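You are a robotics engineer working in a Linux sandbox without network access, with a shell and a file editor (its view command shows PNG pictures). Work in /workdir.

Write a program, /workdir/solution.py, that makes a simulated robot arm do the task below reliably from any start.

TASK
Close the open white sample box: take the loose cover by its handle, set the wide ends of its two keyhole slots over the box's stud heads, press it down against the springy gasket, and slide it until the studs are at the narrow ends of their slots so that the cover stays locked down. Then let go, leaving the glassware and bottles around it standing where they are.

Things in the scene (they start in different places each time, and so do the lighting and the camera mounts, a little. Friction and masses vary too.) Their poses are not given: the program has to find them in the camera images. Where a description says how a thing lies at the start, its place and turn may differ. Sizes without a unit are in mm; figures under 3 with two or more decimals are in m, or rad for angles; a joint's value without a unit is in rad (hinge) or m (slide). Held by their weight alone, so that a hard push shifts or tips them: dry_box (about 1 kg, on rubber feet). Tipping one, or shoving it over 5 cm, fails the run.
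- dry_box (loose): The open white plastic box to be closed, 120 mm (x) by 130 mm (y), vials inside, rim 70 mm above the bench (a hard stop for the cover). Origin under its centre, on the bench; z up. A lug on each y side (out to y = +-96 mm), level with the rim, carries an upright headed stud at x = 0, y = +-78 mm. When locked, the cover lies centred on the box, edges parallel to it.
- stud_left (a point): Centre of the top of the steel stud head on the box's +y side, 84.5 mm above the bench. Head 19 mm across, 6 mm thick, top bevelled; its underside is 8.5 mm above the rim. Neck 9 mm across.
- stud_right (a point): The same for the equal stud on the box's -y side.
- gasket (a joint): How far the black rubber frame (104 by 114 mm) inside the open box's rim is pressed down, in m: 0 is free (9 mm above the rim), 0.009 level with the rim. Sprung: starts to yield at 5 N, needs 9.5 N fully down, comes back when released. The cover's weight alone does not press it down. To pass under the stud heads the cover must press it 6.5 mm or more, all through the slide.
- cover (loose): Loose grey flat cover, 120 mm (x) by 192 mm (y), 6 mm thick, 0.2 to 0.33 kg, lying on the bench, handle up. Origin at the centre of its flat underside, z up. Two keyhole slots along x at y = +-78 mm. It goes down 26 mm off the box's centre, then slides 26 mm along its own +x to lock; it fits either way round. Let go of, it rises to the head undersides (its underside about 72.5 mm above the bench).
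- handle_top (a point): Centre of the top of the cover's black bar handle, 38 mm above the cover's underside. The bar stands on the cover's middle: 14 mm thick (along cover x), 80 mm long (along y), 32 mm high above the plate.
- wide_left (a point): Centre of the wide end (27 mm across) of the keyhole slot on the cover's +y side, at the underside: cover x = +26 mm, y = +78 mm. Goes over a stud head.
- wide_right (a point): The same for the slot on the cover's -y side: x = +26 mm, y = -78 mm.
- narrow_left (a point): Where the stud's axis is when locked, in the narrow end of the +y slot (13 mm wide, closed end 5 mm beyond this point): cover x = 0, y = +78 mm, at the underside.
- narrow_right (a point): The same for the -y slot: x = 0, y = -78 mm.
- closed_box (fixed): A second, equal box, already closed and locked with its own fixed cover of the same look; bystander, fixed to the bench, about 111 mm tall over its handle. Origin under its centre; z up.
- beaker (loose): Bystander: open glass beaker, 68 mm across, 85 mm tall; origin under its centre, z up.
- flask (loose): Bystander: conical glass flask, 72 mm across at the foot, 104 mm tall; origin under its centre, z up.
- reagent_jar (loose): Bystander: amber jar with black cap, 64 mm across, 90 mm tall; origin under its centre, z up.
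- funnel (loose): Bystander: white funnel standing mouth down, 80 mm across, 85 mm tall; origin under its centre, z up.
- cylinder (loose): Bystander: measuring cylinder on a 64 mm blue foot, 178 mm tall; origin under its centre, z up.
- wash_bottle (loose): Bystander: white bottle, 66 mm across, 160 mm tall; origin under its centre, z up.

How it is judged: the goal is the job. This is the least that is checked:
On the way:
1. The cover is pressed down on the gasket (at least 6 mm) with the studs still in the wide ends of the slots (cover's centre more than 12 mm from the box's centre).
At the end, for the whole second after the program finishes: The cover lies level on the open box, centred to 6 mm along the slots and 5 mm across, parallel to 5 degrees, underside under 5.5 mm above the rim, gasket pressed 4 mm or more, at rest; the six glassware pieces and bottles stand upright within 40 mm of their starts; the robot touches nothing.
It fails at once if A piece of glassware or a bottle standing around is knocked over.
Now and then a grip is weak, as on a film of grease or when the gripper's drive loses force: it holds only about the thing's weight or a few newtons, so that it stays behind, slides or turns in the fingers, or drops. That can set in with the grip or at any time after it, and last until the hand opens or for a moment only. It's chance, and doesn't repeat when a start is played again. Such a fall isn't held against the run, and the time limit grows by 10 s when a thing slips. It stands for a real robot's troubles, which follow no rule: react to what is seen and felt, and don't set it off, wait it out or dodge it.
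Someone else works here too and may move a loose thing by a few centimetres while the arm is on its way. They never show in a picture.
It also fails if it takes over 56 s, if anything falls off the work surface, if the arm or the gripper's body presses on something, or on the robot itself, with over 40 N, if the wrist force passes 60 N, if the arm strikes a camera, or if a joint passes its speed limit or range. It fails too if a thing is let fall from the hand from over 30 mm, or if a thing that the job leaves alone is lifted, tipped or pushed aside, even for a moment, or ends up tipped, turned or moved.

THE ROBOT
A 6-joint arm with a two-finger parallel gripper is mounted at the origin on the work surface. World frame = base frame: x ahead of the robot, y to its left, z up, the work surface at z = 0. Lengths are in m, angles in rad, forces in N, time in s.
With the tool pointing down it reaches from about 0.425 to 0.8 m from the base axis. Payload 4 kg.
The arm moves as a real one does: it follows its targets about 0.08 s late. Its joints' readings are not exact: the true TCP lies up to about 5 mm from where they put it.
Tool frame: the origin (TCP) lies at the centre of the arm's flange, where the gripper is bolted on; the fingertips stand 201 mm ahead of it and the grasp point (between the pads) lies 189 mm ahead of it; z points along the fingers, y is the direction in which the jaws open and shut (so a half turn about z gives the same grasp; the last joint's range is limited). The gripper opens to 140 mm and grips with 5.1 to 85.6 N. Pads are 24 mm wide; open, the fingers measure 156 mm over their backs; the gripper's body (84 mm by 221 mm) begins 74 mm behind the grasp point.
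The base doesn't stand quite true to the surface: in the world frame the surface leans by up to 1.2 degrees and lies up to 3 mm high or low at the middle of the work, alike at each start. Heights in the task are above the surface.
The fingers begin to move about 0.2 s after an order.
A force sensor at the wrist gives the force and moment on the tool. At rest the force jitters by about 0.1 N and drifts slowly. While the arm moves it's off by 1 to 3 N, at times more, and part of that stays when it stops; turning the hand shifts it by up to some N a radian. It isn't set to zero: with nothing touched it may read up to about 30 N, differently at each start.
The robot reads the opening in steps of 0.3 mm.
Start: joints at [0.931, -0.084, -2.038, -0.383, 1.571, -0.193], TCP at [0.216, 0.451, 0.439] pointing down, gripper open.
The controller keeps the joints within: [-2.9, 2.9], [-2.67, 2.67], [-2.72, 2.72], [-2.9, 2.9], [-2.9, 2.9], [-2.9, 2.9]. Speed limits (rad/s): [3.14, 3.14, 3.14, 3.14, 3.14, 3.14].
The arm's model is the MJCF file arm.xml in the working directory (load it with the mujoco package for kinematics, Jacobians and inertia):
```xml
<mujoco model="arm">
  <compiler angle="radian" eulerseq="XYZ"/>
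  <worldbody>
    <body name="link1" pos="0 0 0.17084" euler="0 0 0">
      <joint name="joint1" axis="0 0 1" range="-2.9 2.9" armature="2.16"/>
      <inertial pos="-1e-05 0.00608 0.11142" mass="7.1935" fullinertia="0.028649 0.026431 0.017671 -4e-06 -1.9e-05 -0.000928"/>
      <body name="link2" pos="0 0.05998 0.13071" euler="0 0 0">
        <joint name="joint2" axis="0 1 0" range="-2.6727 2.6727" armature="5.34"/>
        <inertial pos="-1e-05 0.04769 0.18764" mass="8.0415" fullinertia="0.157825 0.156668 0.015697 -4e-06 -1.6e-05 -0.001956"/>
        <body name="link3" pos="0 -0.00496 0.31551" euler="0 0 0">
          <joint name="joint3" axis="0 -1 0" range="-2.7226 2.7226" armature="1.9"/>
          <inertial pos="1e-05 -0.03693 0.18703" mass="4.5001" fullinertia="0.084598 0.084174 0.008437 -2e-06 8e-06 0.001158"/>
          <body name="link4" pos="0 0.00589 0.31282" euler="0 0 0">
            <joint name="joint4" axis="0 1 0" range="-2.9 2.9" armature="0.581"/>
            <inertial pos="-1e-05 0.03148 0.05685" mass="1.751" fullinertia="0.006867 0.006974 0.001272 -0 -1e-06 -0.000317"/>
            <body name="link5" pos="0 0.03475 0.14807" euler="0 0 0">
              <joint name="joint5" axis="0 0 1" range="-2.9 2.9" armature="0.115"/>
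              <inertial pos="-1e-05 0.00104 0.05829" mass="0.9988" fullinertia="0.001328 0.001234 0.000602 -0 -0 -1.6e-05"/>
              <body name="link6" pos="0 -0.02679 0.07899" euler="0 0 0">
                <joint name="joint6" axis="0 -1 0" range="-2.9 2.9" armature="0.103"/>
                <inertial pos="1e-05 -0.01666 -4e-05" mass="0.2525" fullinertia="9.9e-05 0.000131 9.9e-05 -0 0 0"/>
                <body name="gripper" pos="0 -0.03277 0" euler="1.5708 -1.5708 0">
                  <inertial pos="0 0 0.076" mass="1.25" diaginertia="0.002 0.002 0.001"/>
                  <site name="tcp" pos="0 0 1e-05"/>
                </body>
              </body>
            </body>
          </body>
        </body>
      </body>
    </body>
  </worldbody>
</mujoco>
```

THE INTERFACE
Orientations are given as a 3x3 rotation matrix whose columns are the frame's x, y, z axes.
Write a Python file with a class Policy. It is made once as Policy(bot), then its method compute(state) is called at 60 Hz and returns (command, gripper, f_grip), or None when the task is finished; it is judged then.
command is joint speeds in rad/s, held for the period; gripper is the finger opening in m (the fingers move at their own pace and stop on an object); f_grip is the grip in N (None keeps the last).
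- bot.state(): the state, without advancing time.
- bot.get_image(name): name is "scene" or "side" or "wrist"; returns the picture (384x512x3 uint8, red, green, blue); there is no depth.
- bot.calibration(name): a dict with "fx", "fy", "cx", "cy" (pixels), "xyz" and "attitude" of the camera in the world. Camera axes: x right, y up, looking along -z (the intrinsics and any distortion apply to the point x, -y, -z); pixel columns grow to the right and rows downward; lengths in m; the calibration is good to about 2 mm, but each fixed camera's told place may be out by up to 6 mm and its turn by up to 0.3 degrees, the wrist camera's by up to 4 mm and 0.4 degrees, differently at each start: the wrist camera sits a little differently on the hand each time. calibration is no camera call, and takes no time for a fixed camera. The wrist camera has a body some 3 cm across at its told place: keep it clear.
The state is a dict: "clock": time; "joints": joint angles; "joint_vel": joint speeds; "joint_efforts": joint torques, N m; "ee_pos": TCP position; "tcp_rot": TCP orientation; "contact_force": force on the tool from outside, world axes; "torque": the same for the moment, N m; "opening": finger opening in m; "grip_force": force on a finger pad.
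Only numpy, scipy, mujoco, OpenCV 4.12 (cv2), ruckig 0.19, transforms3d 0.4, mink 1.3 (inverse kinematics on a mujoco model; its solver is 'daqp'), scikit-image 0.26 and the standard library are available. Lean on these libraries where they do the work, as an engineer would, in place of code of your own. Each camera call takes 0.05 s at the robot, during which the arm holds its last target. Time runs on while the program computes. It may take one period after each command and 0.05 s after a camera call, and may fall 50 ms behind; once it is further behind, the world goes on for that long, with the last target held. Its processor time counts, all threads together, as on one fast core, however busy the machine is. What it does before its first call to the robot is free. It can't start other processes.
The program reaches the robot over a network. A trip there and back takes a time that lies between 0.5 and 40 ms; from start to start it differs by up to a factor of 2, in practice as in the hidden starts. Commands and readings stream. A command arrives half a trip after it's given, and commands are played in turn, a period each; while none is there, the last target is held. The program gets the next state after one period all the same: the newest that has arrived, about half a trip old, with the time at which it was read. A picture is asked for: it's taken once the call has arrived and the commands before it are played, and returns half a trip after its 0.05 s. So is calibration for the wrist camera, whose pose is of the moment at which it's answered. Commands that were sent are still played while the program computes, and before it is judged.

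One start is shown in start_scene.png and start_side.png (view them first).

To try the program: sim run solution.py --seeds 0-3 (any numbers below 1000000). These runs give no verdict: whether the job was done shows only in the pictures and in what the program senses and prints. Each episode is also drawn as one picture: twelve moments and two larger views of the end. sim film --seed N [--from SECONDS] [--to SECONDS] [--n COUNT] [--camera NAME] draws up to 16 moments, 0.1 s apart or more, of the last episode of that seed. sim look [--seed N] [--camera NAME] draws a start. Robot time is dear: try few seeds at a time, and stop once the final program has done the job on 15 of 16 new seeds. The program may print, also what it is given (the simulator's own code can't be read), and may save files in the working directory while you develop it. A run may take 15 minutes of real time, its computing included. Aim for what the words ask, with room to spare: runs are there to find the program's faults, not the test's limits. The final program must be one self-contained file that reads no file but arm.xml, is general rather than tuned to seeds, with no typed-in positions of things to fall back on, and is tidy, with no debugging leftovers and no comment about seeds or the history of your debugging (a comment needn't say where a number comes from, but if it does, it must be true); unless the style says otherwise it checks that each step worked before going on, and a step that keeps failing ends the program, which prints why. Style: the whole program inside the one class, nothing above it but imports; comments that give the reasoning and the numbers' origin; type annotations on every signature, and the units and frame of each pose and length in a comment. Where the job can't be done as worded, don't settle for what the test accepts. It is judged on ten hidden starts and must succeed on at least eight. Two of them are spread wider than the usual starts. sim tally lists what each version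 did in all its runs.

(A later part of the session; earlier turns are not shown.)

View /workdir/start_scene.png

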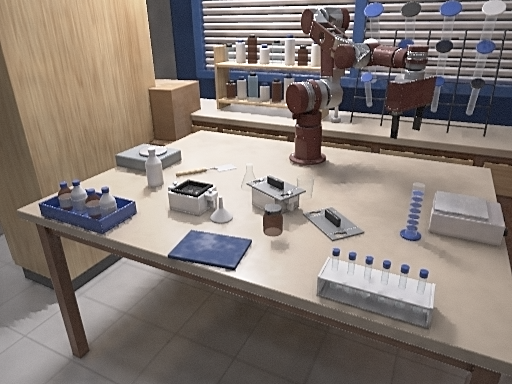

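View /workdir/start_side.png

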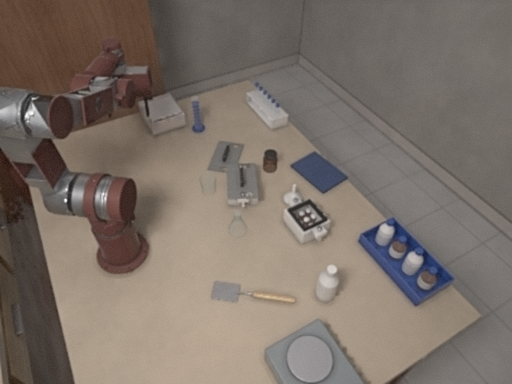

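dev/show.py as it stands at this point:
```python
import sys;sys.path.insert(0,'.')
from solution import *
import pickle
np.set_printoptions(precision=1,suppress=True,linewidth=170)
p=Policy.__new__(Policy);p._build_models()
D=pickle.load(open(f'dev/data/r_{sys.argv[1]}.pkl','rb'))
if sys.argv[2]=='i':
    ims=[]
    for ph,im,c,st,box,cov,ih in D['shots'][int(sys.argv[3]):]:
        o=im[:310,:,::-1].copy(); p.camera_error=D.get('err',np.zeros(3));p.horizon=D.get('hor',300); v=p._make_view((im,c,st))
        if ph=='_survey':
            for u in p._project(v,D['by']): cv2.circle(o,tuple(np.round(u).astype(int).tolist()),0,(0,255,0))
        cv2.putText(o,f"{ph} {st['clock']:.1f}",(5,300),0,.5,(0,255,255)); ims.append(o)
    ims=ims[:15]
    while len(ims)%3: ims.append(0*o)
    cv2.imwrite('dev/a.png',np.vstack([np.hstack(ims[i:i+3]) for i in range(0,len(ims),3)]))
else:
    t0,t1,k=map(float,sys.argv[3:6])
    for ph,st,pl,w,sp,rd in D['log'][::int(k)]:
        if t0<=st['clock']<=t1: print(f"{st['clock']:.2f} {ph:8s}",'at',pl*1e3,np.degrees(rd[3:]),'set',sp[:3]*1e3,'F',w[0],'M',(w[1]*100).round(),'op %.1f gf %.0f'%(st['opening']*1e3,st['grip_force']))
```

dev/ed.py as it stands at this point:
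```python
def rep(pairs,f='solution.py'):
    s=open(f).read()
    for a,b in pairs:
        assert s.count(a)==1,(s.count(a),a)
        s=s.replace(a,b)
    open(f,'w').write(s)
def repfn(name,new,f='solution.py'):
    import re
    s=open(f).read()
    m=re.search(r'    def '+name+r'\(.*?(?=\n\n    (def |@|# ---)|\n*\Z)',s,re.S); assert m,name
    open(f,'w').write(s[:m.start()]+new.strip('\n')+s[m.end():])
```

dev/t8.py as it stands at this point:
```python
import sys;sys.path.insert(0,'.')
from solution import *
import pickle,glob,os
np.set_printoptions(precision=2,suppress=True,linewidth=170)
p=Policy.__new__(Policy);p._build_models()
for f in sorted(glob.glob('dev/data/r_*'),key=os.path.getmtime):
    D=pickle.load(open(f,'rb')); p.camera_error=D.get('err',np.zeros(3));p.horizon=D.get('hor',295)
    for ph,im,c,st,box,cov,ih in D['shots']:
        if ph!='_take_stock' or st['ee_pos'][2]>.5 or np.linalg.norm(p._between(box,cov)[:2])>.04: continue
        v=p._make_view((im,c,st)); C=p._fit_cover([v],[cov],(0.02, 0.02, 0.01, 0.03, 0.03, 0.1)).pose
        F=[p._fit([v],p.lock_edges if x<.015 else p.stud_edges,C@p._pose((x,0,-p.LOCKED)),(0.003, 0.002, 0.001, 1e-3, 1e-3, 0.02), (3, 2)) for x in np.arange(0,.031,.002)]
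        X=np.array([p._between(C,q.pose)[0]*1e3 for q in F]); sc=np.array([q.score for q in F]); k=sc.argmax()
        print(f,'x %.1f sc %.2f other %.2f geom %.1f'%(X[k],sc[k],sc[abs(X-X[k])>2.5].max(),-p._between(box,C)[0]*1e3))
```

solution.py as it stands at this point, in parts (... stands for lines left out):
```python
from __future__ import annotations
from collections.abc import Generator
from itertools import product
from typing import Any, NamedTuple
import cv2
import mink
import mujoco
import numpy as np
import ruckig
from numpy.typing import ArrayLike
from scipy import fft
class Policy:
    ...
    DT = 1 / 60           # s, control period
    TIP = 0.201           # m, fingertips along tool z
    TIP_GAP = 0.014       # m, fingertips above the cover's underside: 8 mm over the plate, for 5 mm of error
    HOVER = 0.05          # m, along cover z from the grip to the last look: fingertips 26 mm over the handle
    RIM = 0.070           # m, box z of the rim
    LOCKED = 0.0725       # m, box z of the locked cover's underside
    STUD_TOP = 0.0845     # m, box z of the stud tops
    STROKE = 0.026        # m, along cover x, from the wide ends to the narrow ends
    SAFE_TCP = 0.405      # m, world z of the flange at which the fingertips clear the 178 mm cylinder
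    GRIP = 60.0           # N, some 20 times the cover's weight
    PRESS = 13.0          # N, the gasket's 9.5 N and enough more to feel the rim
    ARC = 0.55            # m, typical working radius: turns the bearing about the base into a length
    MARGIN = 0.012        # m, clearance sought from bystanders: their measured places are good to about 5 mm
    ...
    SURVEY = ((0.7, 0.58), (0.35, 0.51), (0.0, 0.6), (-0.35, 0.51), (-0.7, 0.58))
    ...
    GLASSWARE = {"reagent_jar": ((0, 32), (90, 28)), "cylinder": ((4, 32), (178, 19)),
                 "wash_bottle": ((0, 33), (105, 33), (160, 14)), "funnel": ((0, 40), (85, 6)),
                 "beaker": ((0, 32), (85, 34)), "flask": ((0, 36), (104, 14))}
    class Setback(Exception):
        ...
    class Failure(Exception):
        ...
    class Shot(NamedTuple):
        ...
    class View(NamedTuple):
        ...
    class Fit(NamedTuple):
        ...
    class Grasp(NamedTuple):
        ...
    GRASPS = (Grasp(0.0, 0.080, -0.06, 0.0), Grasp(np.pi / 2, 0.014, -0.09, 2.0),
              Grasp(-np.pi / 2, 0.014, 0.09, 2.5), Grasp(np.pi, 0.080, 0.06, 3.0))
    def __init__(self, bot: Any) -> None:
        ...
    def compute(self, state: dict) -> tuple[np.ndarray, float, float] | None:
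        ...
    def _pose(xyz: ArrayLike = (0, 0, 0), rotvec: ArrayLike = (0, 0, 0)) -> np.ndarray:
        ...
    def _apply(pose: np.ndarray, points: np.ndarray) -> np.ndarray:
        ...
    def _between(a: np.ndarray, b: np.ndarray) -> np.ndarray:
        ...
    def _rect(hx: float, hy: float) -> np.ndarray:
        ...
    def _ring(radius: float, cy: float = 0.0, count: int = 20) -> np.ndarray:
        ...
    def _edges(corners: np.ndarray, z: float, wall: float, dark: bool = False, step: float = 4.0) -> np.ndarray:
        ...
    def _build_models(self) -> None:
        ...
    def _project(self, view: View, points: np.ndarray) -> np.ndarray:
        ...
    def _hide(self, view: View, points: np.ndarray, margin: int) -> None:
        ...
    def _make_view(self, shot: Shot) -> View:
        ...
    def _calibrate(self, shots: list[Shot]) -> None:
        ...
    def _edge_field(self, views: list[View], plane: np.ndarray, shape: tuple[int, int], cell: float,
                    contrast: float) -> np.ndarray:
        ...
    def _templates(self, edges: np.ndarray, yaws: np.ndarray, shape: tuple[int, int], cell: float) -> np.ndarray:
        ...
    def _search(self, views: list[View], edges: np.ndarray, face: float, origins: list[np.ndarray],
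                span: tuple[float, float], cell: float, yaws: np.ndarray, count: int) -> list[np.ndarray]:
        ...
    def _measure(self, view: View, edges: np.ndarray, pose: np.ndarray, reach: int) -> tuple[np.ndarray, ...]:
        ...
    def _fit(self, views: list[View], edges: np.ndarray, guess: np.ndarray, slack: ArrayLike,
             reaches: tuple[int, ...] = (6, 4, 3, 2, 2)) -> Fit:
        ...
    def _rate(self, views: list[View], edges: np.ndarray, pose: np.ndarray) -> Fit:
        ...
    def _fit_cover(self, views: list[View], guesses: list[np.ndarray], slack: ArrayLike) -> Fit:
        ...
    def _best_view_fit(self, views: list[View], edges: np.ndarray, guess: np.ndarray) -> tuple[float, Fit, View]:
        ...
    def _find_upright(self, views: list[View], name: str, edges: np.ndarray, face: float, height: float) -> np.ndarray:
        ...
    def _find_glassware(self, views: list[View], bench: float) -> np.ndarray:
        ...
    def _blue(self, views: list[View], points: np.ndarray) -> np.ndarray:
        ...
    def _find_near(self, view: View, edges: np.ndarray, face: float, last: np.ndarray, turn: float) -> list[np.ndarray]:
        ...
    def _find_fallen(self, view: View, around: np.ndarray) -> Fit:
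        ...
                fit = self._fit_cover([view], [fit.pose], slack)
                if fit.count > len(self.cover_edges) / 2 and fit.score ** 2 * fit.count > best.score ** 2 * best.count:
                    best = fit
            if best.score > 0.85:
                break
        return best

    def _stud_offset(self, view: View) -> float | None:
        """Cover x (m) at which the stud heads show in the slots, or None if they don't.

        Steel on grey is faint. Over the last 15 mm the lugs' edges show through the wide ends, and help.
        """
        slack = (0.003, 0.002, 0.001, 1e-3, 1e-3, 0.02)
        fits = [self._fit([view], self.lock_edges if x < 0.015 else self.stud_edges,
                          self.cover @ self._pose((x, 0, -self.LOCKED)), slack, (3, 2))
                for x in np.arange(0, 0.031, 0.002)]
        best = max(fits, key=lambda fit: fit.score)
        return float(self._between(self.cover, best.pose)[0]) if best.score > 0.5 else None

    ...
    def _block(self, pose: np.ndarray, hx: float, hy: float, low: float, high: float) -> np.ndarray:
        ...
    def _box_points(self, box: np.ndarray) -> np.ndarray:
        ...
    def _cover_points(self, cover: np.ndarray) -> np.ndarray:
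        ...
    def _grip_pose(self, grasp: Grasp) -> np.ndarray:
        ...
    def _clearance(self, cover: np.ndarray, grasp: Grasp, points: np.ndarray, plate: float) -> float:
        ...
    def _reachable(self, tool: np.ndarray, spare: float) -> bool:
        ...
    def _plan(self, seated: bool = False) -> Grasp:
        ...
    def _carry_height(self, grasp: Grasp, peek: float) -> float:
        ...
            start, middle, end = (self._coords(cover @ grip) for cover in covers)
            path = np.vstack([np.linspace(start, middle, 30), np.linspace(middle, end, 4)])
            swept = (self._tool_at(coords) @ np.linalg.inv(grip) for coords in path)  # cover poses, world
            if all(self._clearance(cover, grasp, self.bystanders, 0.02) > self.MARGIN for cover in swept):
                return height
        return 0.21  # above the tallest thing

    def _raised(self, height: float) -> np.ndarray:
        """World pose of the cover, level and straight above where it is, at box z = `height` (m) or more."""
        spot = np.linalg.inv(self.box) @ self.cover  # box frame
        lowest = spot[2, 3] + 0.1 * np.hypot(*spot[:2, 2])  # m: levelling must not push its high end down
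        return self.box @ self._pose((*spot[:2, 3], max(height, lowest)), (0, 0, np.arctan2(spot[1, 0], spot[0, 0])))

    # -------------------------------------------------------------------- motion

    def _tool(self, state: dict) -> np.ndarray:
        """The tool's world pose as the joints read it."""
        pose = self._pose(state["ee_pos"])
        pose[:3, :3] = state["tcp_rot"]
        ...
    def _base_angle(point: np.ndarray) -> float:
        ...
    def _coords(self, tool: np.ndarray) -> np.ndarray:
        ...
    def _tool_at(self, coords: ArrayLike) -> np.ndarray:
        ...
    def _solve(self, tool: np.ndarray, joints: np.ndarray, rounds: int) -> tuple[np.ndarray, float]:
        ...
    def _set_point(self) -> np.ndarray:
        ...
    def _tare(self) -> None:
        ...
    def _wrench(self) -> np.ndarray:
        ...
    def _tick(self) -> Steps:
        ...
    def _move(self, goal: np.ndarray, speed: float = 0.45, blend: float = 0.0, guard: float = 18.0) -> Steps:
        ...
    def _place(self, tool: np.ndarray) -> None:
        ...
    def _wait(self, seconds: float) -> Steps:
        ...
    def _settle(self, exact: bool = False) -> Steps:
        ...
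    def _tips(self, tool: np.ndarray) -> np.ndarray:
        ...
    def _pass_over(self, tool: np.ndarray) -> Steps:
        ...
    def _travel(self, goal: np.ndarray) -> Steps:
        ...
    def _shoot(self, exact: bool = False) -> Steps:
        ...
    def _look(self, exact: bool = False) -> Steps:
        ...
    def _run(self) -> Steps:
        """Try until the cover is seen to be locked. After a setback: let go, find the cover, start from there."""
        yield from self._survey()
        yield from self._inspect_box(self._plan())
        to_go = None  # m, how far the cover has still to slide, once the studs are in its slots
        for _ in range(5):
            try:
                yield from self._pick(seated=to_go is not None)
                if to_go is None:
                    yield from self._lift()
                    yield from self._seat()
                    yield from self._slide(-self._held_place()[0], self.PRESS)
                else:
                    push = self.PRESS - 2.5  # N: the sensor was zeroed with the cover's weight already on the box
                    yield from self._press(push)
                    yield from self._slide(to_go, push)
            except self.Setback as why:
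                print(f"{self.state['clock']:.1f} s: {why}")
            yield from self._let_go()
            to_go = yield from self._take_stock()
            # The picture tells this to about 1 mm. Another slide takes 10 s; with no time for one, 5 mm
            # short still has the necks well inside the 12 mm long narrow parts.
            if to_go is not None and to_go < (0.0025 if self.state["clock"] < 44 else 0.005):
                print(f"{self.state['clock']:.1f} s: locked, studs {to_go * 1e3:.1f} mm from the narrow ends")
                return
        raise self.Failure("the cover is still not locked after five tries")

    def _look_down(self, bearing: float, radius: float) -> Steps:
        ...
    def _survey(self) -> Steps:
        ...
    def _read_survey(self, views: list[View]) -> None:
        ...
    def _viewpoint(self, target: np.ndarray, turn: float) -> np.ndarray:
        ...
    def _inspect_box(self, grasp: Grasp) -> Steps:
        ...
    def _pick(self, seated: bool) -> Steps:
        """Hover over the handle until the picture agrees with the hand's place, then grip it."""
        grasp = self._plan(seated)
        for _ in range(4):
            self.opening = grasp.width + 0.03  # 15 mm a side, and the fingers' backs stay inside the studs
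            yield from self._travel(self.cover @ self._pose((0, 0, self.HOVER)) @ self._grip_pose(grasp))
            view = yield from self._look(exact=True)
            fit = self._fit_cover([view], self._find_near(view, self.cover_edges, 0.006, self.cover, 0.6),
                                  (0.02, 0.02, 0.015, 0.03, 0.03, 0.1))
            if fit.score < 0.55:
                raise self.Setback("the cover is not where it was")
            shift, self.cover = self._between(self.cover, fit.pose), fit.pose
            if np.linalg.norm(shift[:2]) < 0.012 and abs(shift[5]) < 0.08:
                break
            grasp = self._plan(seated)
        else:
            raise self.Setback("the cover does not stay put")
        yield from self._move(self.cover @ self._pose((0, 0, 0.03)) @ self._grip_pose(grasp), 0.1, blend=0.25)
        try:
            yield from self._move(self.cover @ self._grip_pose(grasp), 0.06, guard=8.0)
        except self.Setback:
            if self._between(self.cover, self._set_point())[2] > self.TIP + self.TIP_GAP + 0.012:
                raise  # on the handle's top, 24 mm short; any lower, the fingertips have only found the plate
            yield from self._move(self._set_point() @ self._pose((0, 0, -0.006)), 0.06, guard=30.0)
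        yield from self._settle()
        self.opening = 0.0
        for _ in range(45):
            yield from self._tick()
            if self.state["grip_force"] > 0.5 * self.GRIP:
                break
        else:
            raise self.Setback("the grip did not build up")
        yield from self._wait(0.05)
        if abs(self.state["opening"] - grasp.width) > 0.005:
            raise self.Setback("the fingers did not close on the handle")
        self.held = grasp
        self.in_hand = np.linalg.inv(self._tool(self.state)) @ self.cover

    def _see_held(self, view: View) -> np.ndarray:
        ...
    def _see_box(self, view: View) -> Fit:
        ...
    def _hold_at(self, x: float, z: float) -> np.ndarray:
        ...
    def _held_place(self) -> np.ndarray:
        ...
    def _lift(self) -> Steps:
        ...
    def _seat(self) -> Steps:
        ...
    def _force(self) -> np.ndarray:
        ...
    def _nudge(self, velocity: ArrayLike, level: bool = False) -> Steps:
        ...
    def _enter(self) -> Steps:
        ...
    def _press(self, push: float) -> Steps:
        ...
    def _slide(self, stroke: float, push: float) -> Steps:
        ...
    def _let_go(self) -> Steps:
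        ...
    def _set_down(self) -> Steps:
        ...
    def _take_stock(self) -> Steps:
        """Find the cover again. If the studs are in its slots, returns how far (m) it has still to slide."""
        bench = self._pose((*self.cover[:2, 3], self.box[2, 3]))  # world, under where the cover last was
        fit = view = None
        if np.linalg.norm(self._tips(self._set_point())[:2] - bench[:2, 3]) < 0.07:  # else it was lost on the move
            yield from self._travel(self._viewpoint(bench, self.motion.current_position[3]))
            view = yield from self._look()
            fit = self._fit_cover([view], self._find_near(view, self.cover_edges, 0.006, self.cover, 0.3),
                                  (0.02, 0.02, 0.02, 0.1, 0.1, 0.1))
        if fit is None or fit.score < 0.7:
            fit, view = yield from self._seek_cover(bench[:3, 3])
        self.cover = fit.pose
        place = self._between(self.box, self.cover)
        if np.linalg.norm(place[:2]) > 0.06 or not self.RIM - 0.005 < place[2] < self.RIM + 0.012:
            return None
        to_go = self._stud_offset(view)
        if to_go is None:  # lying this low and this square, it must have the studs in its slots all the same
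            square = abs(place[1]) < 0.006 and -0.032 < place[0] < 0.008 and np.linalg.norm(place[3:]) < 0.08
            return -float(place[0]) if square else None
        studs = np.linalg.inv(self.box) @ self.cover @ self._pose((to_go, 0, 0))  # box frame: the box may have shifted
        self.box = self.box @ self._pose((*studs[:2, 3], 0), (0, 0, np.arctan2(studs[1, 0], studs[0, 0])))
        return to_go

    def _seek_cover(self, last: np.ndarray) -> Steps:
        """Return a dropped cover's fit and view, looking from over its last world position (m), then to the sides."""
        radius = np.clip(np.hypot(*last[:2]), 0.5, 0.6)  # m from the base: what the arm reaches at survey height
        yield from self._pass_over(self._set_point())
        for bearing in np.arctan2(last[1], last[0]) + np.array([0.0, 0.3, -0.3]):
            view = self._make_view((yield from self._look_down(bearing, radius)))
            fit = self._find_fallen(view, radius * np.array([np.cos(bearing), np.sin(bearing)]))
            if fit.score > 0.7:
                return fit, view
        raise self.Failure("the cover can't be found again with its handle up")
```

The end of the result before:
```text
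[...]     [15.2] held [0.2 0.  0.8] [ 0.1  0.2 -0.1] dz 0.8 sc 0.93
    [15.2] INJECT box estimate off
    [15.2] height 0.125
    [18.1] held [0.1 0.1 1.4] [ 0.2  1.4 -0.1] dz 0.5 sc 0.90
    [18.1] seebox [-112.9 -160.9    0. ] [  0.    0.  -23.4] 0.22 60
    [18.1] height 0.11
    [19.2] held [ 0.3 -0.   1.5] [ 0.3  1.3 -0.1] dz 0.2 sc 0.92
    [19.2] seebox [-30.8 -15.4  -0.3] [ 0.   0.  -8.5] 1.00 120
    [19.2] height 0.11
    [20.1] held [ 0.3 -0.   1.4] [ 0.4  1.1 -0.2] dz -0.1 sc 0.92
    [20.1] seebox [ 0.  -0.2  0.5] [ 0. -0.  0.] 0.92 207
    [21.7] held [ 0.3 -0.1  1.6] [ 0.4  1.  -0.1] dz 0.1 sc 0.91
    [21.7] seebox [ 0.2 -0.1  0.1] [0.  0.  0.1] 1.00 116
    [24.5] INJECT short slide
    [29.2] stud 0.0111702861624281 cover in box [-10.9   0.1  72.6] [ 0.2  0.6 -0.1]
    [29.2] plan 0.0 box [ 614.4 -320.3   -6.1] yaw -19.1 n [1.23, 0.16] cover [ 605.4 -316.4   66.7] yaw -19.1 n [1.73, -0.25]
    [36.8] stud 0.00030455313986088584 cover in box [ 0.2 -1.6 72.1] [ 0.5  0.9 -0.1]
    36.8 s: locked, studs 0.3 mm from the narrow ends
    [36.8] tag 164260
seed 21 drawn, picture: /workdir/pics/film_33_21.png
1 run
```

```bash
cd /workdir; python dev/show.py 165365 i 9; python dev/show.py 165365 l 28.5 40.5 15 | grep -v -e take_ -e _pick
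```

View /workdir/dev/a.png

```text
29.52 _press   at [-22.2  -1.   79.5] [ 0.6  0.  -0.1] set [-22.4  -1.   77.7] F [-2.8 -1.3  2.8] M [-4. 12. -3.] op 79.5 gf 60
29.77 _press   at [-22.   -0.9  76.3] [ 0.6  0.  -0.1] set [-22.4  -1.   74.7] F [-3.4 -1.   4.3] M [-8. -1. -3.] op 79.5 gf 60
30.02 _press   at [-22.   -0.9  73.2] [ 0.6  0.  -0.1] set [-22.4  -1.   72.2] F [-2.8 -1.   5.7] M [-4.  9. -2.] op 79.5 gf 60
30.27 _press   at [-21.9  -0.9  71.9] [ 0.7  0.  -0.1] set [-22.4  -1.   71. ] F [-3.7 -0.9  6.3] M [-13.   9.  -3.] op 79.5 gf 60
30.52 _press   at [-21.9  -0.9  70.7] [ 0.6  0.  -0.1] set [-22.4  -1.   69.7] F [-4.2 -1.4  6.7] M [-7.  8. -3.] op 79.5 gf 60
30.77 _slide   at [-20.3  -0.6  70.5] [ 0.7 -0.1 -0.1] set [-19.4  -1.2  69.7] F [-7.9 -1.1 11.9] M [-46.  16. -15.] op 79.5 gf 60
31.02 _slide   at [-16.8  -0.4  70.6] [ 0.7 -0.  -0. ] set [-15.6  -1.6  69.8] F [-7.7 -0.7 11.1] M [-29.  16. -13.] op 79.5 gf 60
31.27 _slide   at [-13.1  -0.4  70.6] [ 0.6 -0.  -0. ] set [-11.9  -1.9  69.8] F [-7.2 -0.2 10.5] M [-21.  15.  -4.] op 79.5 gf 60
31.52 _let_go  at [-10.2  -0.4  70.6] [0.6 0.1 0. ] set [-9.4 -2.2 70.5] F [-15.9  -2.5  18.7] M [-20.  16. -13.] op 79.5 gf 60
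31.77 _let_go  at [-10.   -0.5  72.1] [ 0.7 -0.   0. ] set [-10.8  -2.2  71.5] F [-1.9  2.7  5.6] M [-9. 11.  3.] op 79.5 gf 60
32.02 _let_go  at [-11.1  -2.3  70.6] [ 0.4  0.2 -0. ] set [-10.8  -2.2  71.9] F [0.2 0.6 0.2] M [-8.  3.  0.] op 102.5 gf 0
32.27 _let_go  at [-12.3  -3.   78.7] [ 0.4  0.4 -0.1] set [-10.7  -2.3  90.3] F [ 0.9 -0.1 -1.2] M [ 2. 22. -0.] op 104.5 gf 0
36.67 _press   at [-14.8   0.2  73.6] [0.5 0.2 0.1] set [-14.9   0.5  72.8] F [-2.1 -1.5  1.8] M [ 8.  8. -1.] op 79.5 gf 60
36.92 _press   at [-14.7   0.2  72.8] [0.5 0.1 0.1] set [-14.9   0.5  71.5] F [-6.9 -2.8  7.8] M [-16.  17.  -9.] op 79.5 gf 60
37.17 _press   at [-14.6   0.2  71.6] [0.5 0.1 0.1] set [-14.9   0.5  70.3] F [-7.5 -3.2  8.1] M [-11.  16.  -9.] op 79.5 gf 60
37.42 _slide   at [-14.1   0.4  71. ] [0.5 0.1 0.2] set [-12.6   0.1  70.1] F [-12.5  -5.7  15.7] M [-5. 37. -9.] op 79.5 gf 60
37.67 _slide   at [-11.1   1.1  71.1] [0.6 0.1 0.2] set [-8.9 -0.6 70.4] F [-11.4  -1.7  11.6] M [-41.  33. -13.] op 79.5 gf 60
37.92 _slide   at [-7.8  1.3 71.1] [0.6 0.2 0.3] set [-5.1 -1.2 70.6] F [-11.7  -0.2  11. ] M [-40.  15.  -9.] op 79.5 gf 60
38.17 _slide   at [-4.2  1.4 71.2] [0.5 0.2 0.3] set [-1.5 -1.7 70.6] F [-11.5   1.2  11. ] M [-41.  13.  -7.] op 79.5 gf 60
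38.42 _slide   at [-2.3  1.3 71.2] [0.5 0.2 0.3] set [-0.3 -2.1 70.7] F [-11.2   1.4  10.4] M [-25.  15.  -7.] op 79.5 gf 60
38.67 _slide   at [-1.1  1.1 71.2] [0.5 0.2 0.3] set [ 1.  -2.4 70.6] F [-11.1   1.4  10.5] M [-20.  17.  -5.] op 79.5 gf 60
38.92 _slide   at [ 0.1  1.  71.2] [0.5 0.2 0.3] set [ 2.2 -2.6 70.6] F [-11.4   1.6  10.5] M [-21.   9.  -5.] op 79.5 gf 60
39.17 _slide   at [ 1.4  0.8 71.3] [0.5 0.2 0.4] set [ 3.5 -2.8 70.6] F [-11.7   1.2  10.8] M [-12.   6.  -4.] op 79.5 gf 60
39.42 _slide   at [ 2.6  0.7 71.3] [0.5 0.2 0.4] set [ 4.7 -2.9 70.6] F [-11.3   1.1  10.8] M [-10.  14.  -4.] op 79.5 gf 60
39.67 _let_go  at [ 3.9  0.6 71.3] [0.5 0.2 0.3] set [ 4.9 -3.  71.1] F [-11.6   1.3  10.6] M [-13.   5.  -4.] op 79.5 gf 60
39.92 _let_go  at [ 3.8  0.2 73.5] [0.6 0.  0.3] set [ 2.9 -3.  72.6] F [-1.3  4.2  5.6] M [-14.  17.   4.] op 79.5 gf 60
40.17 _let_go  at [ 3.4 -0.4 73.8] [0.5 0.1 0.3] set [ 2.8 -3.  72.8] F [2.8 5.7 2.2] M [15. 12. 10.] op 79.5 gf 60
40.42 _let_go  at [ 2.3 -4.2 72. ] [0.  0.3 0.1] set [ 2.8 -3.  75. ] F [0.5 0.  0.6] M [-1.  9.  0.] op 103.9 gf 0
```

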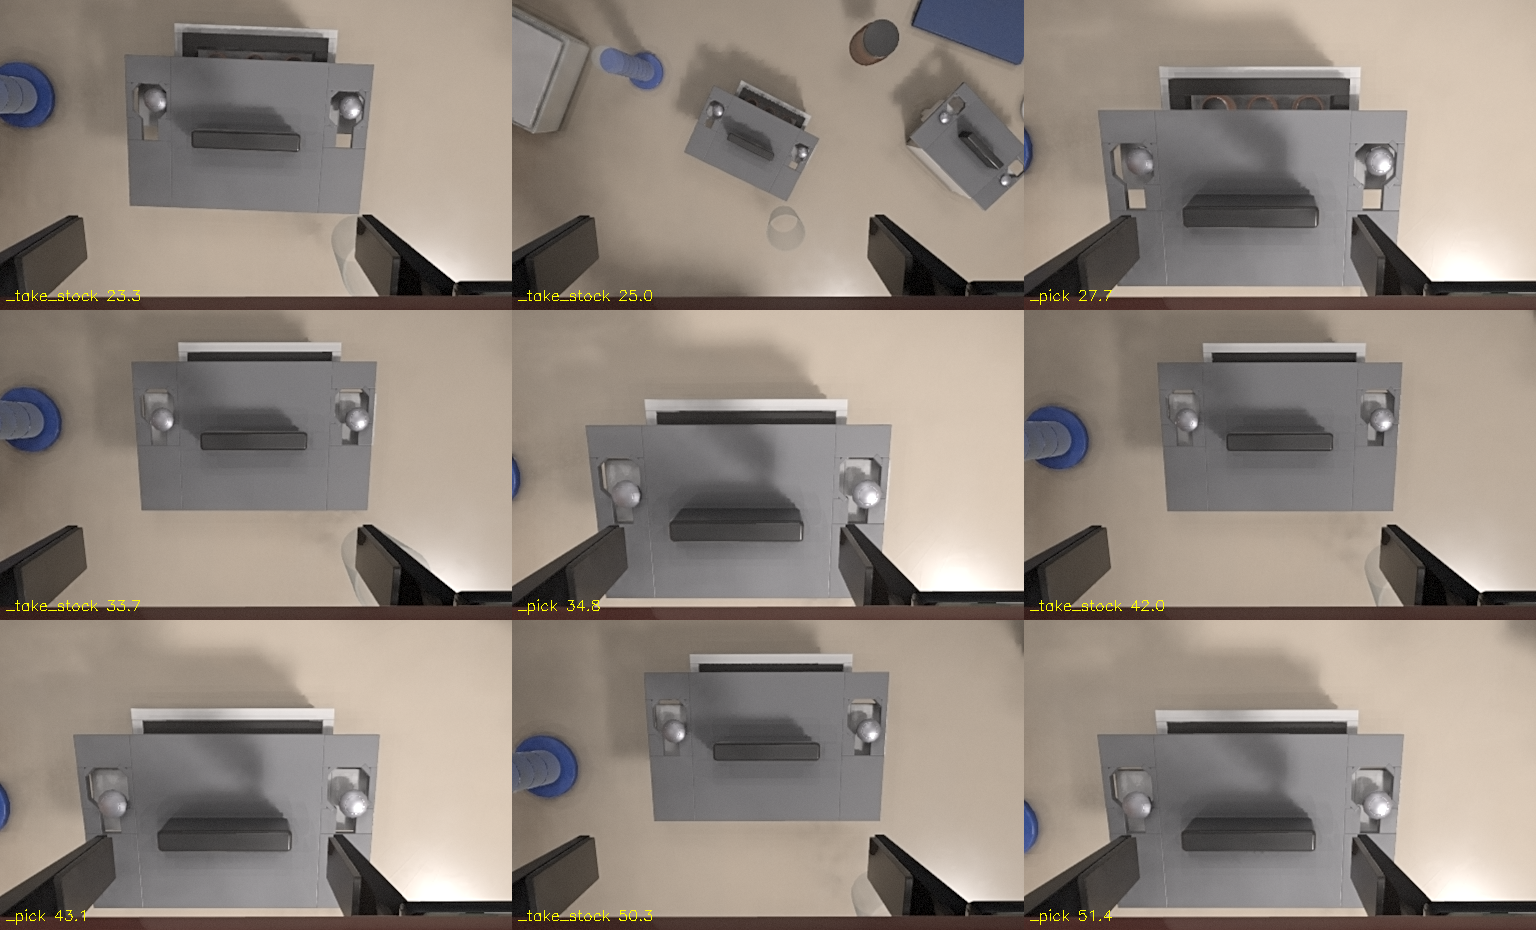

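```bash
cd /workdir; python - <<'E'
import sys;sys.path.insert(0,'dev')
from ed import *
repfn('_stud_offset','''
    def _find_box_under(self, view: View) -> np.ndarray | None:
        """World pose of the box, if the cover lies on it with the studs in its slots.

        Far from locked, a strip of rim and gasket shows beyond the cover. Over the last 15 mm there
        are only the faint stud heads, and the lugs' edges seen through the wide ends.
        """
        past = view._replace(free=view.free.copy())
        self._hide(past, self._cover_points(self.cover), 2)
        slack = (0.004, 0.004, 0.002, 1e-3, 1e-3, 0.04)
        fits = [self._fit([past], self.box_edges, self._box_at(self.cover @ self._pose((x, 0, 0))), slack)
                for x in np.arange(0.014, 0.031, 0.004)]
        best = max(fits, key=lambda fit: fit.score * (fit.count > 70))
        if best.score > 0.8 and best.count > 70:
            return self._box_at(best.pose)
        slack = (0.003, 0.002, 0.001, 1e-3, 1e-3, 0.02)
        fits = [self._fit([view], self.lock_edges, self.cover @ self._pose((x, 0, -self.LOCKED)), slack, (3, 2))
                for x in np.arange(0, 0.015, 0.002)]
        best = max(fits, key=lambda fit: fit.score)
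        return self._box_at(best.pose) if best.score > 0.5 else None

    def _box_at(self, pose: np.ndarray) -> np.ndarray:
        """The box's world pose if it were slid and turned along the bench to lie square under a world pose."""
        spot = np.linalg.inv(self.box) @ pose  # box frame
        return self.box @ self._pose((*spot[:2, 3], 0), (0, 0, np.arctan2(spot[1, 0], spot[0, 0])))
''')
repfn('_raised','''
    def _raised(self, height: float) -> np.ndarray:
        """World pose of the cover, level and straight above where it is, at box z = `height` (m) or more."""
        spot = np.linalg.inv(self.box) @ self.cover  # box frame
        lowest = spot[2, 3] + 0.1 * np.hypot(*spot[:2, 2])  # m: levelling must not push its high end down
        return self._box_at(self.cover) @ self._pose((0, 0, max(height, lowest)))
''')
repfn('_slide','''
    def _glide(self, speed: float, push: float) -> Steps:
        """One period of sliding along box x at `speed` (m/s), pressing with `push` (N).

        It steers for the box's centre line: the necks have 2 mm of play, and the load bends the arm by more.
        """
        force = self._force()
        sink = np.clip(0.0005 * (force[2] - push), -0.004, 0.004)  # m/s, box z
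        steer = np.clip(-2.5 * self._held_place()[1] + 0.0004 * force[1], -0.008, 0.008)  # m/s, box y
        yield from self._nudge((speed, steer, sink), level=True)
        if abs(force[0]) > 18:
            raise self.Setback("the cover jammed while sliding")

    def _slide(self, push: float) -> Steps:
        """Slide the cover along box x, pressing with `push` (N), until the studs stop it at the narrow ends.

        The box's feet may hold only 3 N more than the gasket's drag, so the stop is felt for gently.
        """
        start = self._held_place()  # m, box frame
        for _ in range(90 if start[0] < -0.012 else 0):  # the necks may be caught at the slots' mouths: take a run-up
            if self._held_place()[0] < -0.022:
                break
            yield from self._glide(-0.012, push)
        # A hand that seems to be below the rim has slid down the handle, and may well lose some way sideways too.
        overrun = 0.009 if start[2] < self.RIM - 0.003 else 0.003  # m, box x
        drag = []  # N, along box x
        for _ in range(360):
            x, resistance = self._held_place()[0], -self._force()[0]
            if x < -0.002 or not drag:
                drag.append(resistance)
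            elif resistance > max(drag[-20:]) + 2.5 or x > overrun:
                return  # if no stop was felt the handle may have slipped, which the next look will show
            yield from self._glide(0.015 if x < -0.005 else 0.005, push)
        raise self.Setback("the slide did not end")
''')
repfn('_take_stock','''
    def _look_at_cover(self, guess: np.ndarray) -> Steps:
        """Return the cover's fit and the view, from close over a guess at its world pose."""
        bench = self._pose((*guess[:2, 3], self.box[2, 3]))  # world, under the guess
        yield from self._travel(self._viewpoint(bench, self.motion.current_position[3]))
        view = yield from self._look()
        guesses = self._find_near(view, self.cover_edges, 0.006, guess, 0.3)
        return self._fit_cover([view], guesses, (0.02, 0.02, 0.02, 0.1, 0.1, 0.1)), view

    def _take_stock(self) -> Steps:
        """Find the cover again. If it is caught under the stud heads, returns how far (m) it has still to slide."""
        place = self._between(self.box, self.cover)  # m, rad, box frame
        if np.linalg.norm(place[:2]) < 0.06 and place[2] > self.STUD_TOP:  # dropped over the box
            self.cover = self._box_at(self.cover) @ self._pose((0, 0, self.STUD_TOP))
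        fit = view = None
        if self._between(self.box, self.cover)[2] < 0.1:  # else it fell from carrying height, and may be anywhere near
            fit, view = yield from self._look_at_cover(self.cover)
        if fit is None or fit.score < 0.7:
            fit = yield from self._seek_cover(self.cover[:3, 3])
            if np.linalg.norm(self._between(self.box, fit.pose)[:2]) > 0.04:
                self.cover = fit.pose
                return None
            fit, view = yield from self._look_at_cover(fit.pose)
        self.cover = fit.pose
        place = self._between(self.box, self.cover)
        if np.linalg.norm(place[:2]) > 0.06 or abs(place[2] - self.LOCKED) > 0.009:
            return None
        box = self._find_box_under(view)
        if box is not None:
            self.box = box
        place = self._between(self.box, self.cover)
        square = abs(place[1]) < 0.008 and -0.034 < place[0] < 0.008 and np.linalg.norm(place[3:]) < 0.1
        # The heads have 4 mm of play in the wide ends, and there the free gasket lifts the cover by 6.5 mm.
        caught = place[0] > 0.0045 - self.STROKE or place[2] < self.LOCKED + 0.0025
        return -float(place[0]) if square and caught else None
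''')
rep([("Return a dropped cover's fit and view, looking","Return a dropped cover's fit, looking"),("            if fit.score > 0.7:\n                return fit, view","            if fit.score > 0.7:\n                return fit"),
("yield from self._slide(-self._held_place()[0], self.PRESS)","yield from self._slide(self.PRESS)"),("self._slide(to_go, push)","self._slide(push)"),
("once the studs are in its slots","once it is caught under the stud heads"),
("""        grasp = self._plan(seated)
        for _ in range(4):
""","""        grasp = self._plan(seated)
        under = np.linalg.inv(self.cover) @ self.box  # box pose, cover frame
        for _ in range(4):
"""),
("""            shift, self.cover = self._between(self.cover, fit.pose), fit.pose
""","""            shift, self.cover = self._between(self.cover, fit.pose), fit.pose
            if seated:  # the two were measured together, so a correction of one holds for both
                self.box = self._box_at(self.cover @ under)
"""),
])
rep([("""    def _stud_offset(s,v):
        r=super()._stud_offset(v); b=s._between(s.box,s.cover); s.say('stud',r,""","""    def _find_box_under(s,v):
        r=super()._find_box_under(v); b=s._between(s.box,s.cover); s.say('under',None if r is None else s._between(r,s.cover)[:3]*1e3,""")],'dev/wrap.txt')
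E
cat > dev/t8.py <<'E'
import sys;sys.path.insert(0,'.')
from solution import *
import pickle,glob,os
np.set_printoptions(precision=1,suppress=True,linewidth=170)
p=Policy.__new__(Policy);p._build_models(); ff=p._fit; L=[]
def spy(v,e,*a):
    r=ff(v,e,*a); L.append((e is p.box_edges,e is p.lock_edges,r)); return r
p._fit=spy
for f in sorted(glob.glob('dev/data/r_*'),key=os.path.getmtime):
    D=pickle.load(open(f,'rb')); p.camera_error=D.get('err',np.zeros(3));p.horizon=D.get('hor',295)
    for ph,im,c,st,box,cov,ih in D['shots']:
        if ph!='_take_stock' or st['ee_pos'][2]>.5 or np.linalg.norm(p._between(box,cov)[:2])>.06: continue
        v=p._make_view((im,c,st)); p.box=box
        if p._between(box,cov)[2]>.0845: cov=p._box_at(cov)@p._pose((0,0,.0845))
        r=p._fit_cover([v],p._find_near(v,p.cover_edges,.006,cov,.3),(0.02, 0.02, 0.02, 0.1, 0.1, 0.1)); p.cover=C=r.pose; L.clear(); b=p._find_box_under(v)
        print(f[-10:-4],'%.2f'%r.score,None if b is None else (p._between(b,C)[:3]*1e3,np.degrees(p._between(b,C)[5]).round(1).item()),'geom',p._between(box,C)[:3]*1e3,'strip %.2f'%max([x[2].score*(x[2].count>70) for x in L if x[0]]),'lock %.2f'%max([0]+[x[2].score for x in L if x[1]]))
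E
python dev/t8.py
```

```text
165999 0.85 (array([-4.6, -0.6, 72.1]), 0.5) geom [-3.3  2.2 72.1] strip 0.41 lock 0.67
164147 0.93 (array([ 0.5,  0.9, 70.9]), 0.0) geom [-0.4  0.8 70.9] strip 0.02 lock 0.53
164379 0.87 (array([ 0.2, -0.4, 71.6]), -0.0) geom [ 6.2  0.3 71.6] strip 0.00 lock 0.58
166060 0.93 (array([ 0.2,  0.2, 72.3]), -0.2) geom [ 0.3  1.1 72.3] strip 0.00 lock 0.66
165984 0.88 (array([ 2.9,  0.5, 71.6]), 0.2) geom [-2.8  1.2 71.6] strip 0.00 lock 0.52
165741 0.91 (array([ 0. ,  0. , 73.5]), 0.0) geom [-1.  -0.5 73.5] strip 0.13 lock 0.53
164304 0.90 (array([-0.3, -1.6, 71.5]), -0.5) geom [ 0.2 -1.8 71.5] strip 0.00 lock 0.78
163524 0.93 (array([-2.3, -0.3, 71.4]), -0.2) geom [-2.5 -0.  71.4] strip 0.32 lock 0.61
164868 0.93 (array([-0.3,  0.9, 71.6]), -0.0) geom [ 0.1 -0.5 71.6] strip 0.13 lock 0.72
167429 0.93 (array([-0.3, -0.3, 71.7]), 0.3) geom [ 0.   0.5 71.7] strip 0.00 lock 0.75
164763 0.94 (array([-0.6, -1.1, 71. ]), 0.1) geom [ 0.8  0.2 71. ] strip 0.00 lock 0.64
164443 0.93 (array([ 0.7,  0.9, 71.4]), -0.2) geom [ 0.5  1.1 71.4] strip 0.00 lock 0.68
163602 0.95 (array([ 0.3, -1.5, 71.8]), 0.2) geom [ 0.1 -1.2 71.8] strip 0.07 lock 0.66
166551 0.93 (array([ 0.1,  1.7, 71.3]), -0.1) geom [ 0.1  0.1 71.3] strip 0.00 lock 0.79
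164793 0.90 (array([-10.2,   0.7,  72.3]), 0.2) geom [-11.1   1.1  72.3] strip 0.97 lock 0.00
164793 0.91 (array([-0.6,  0.9, 71.8]), 0.2) geom [ 1.4  1.2 71.8] strip 0.00 lock 0.52
164308 0.89 (array([-0.6, -1.9, 71.8]), 0.1) geom [ 0.  -0.1 71.8] strip 0.00 lock 0.62
166543 0.92 (array([ 0.4, -1.6, 71.6]), 0.5) geom [ 0.1 -1.9 71.6] strip 0.02 lock 0.71
165422 0.87 (array([-0.1, -1.2, 73. ]), -0.2) geom [ 0.4 -0.6 73. ] strip 0.26 lock 0.65
165346 0.96 (array([-24.9,  -0.1,  79.2]), -0.6) geom [-25.4  -0.5  79.2] strip 0.98 lock 0.00
165346 0.90 (array([ 0.4, -0.8, 71.9]), -0.3) geom [ 0.4  0.4 71.9] strip 0.00 lock 0.72
166992 0.94 (array([-24.4,   0.2,  78.6]), -0.0) geom [-25.   -0.1  78.6] strip 1.00 lock 0.00
166992 0.89 (array([-4.2,  0.8, 72.4]), -0.1) geom [ 2.9  2.2 72.4] strip 0.49 lock 0.66
166992 0.93 (array([-0.2,  1.2, 71.9]), -0.3) geom [ 0.3 -0.1 71.9] strip 0.00 lock 0.70
165365 0.96 (array([-27.1,   3.6,  78.9]), 0.1) geom [-26.7   3.9  78.9] strip 1.00 lock 0.00
165365 0.89 (array([-15. ,   4. ,  72.4]), 0.1) geom [-10.4  -0.3  72.4] strip 0.90 lock 0.00
165365 0.91 (array([-15.3,   3.1,  72.6]), 0.1) geom [ 2.8 -0.4 72.6] strip 0.94 lock 0.00
165365 0.93 (array([-14.4,  -0.6,  72.8]), -0.1) geom [ 3.8  0.4 72.8] strip 0.80 lock 0.55
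164260 0.91 (array([-10.7,  -0.3,  72.6]), -0.0) geom [-10.9   0.1  72.6] strip 0.99 lock 0.00
164260 0.88 (array([ 0.8, -0.2, 72.1]), -0.4) geom [ 0.2 -1.6 72.1] strip 0.09 lock 0.61
```

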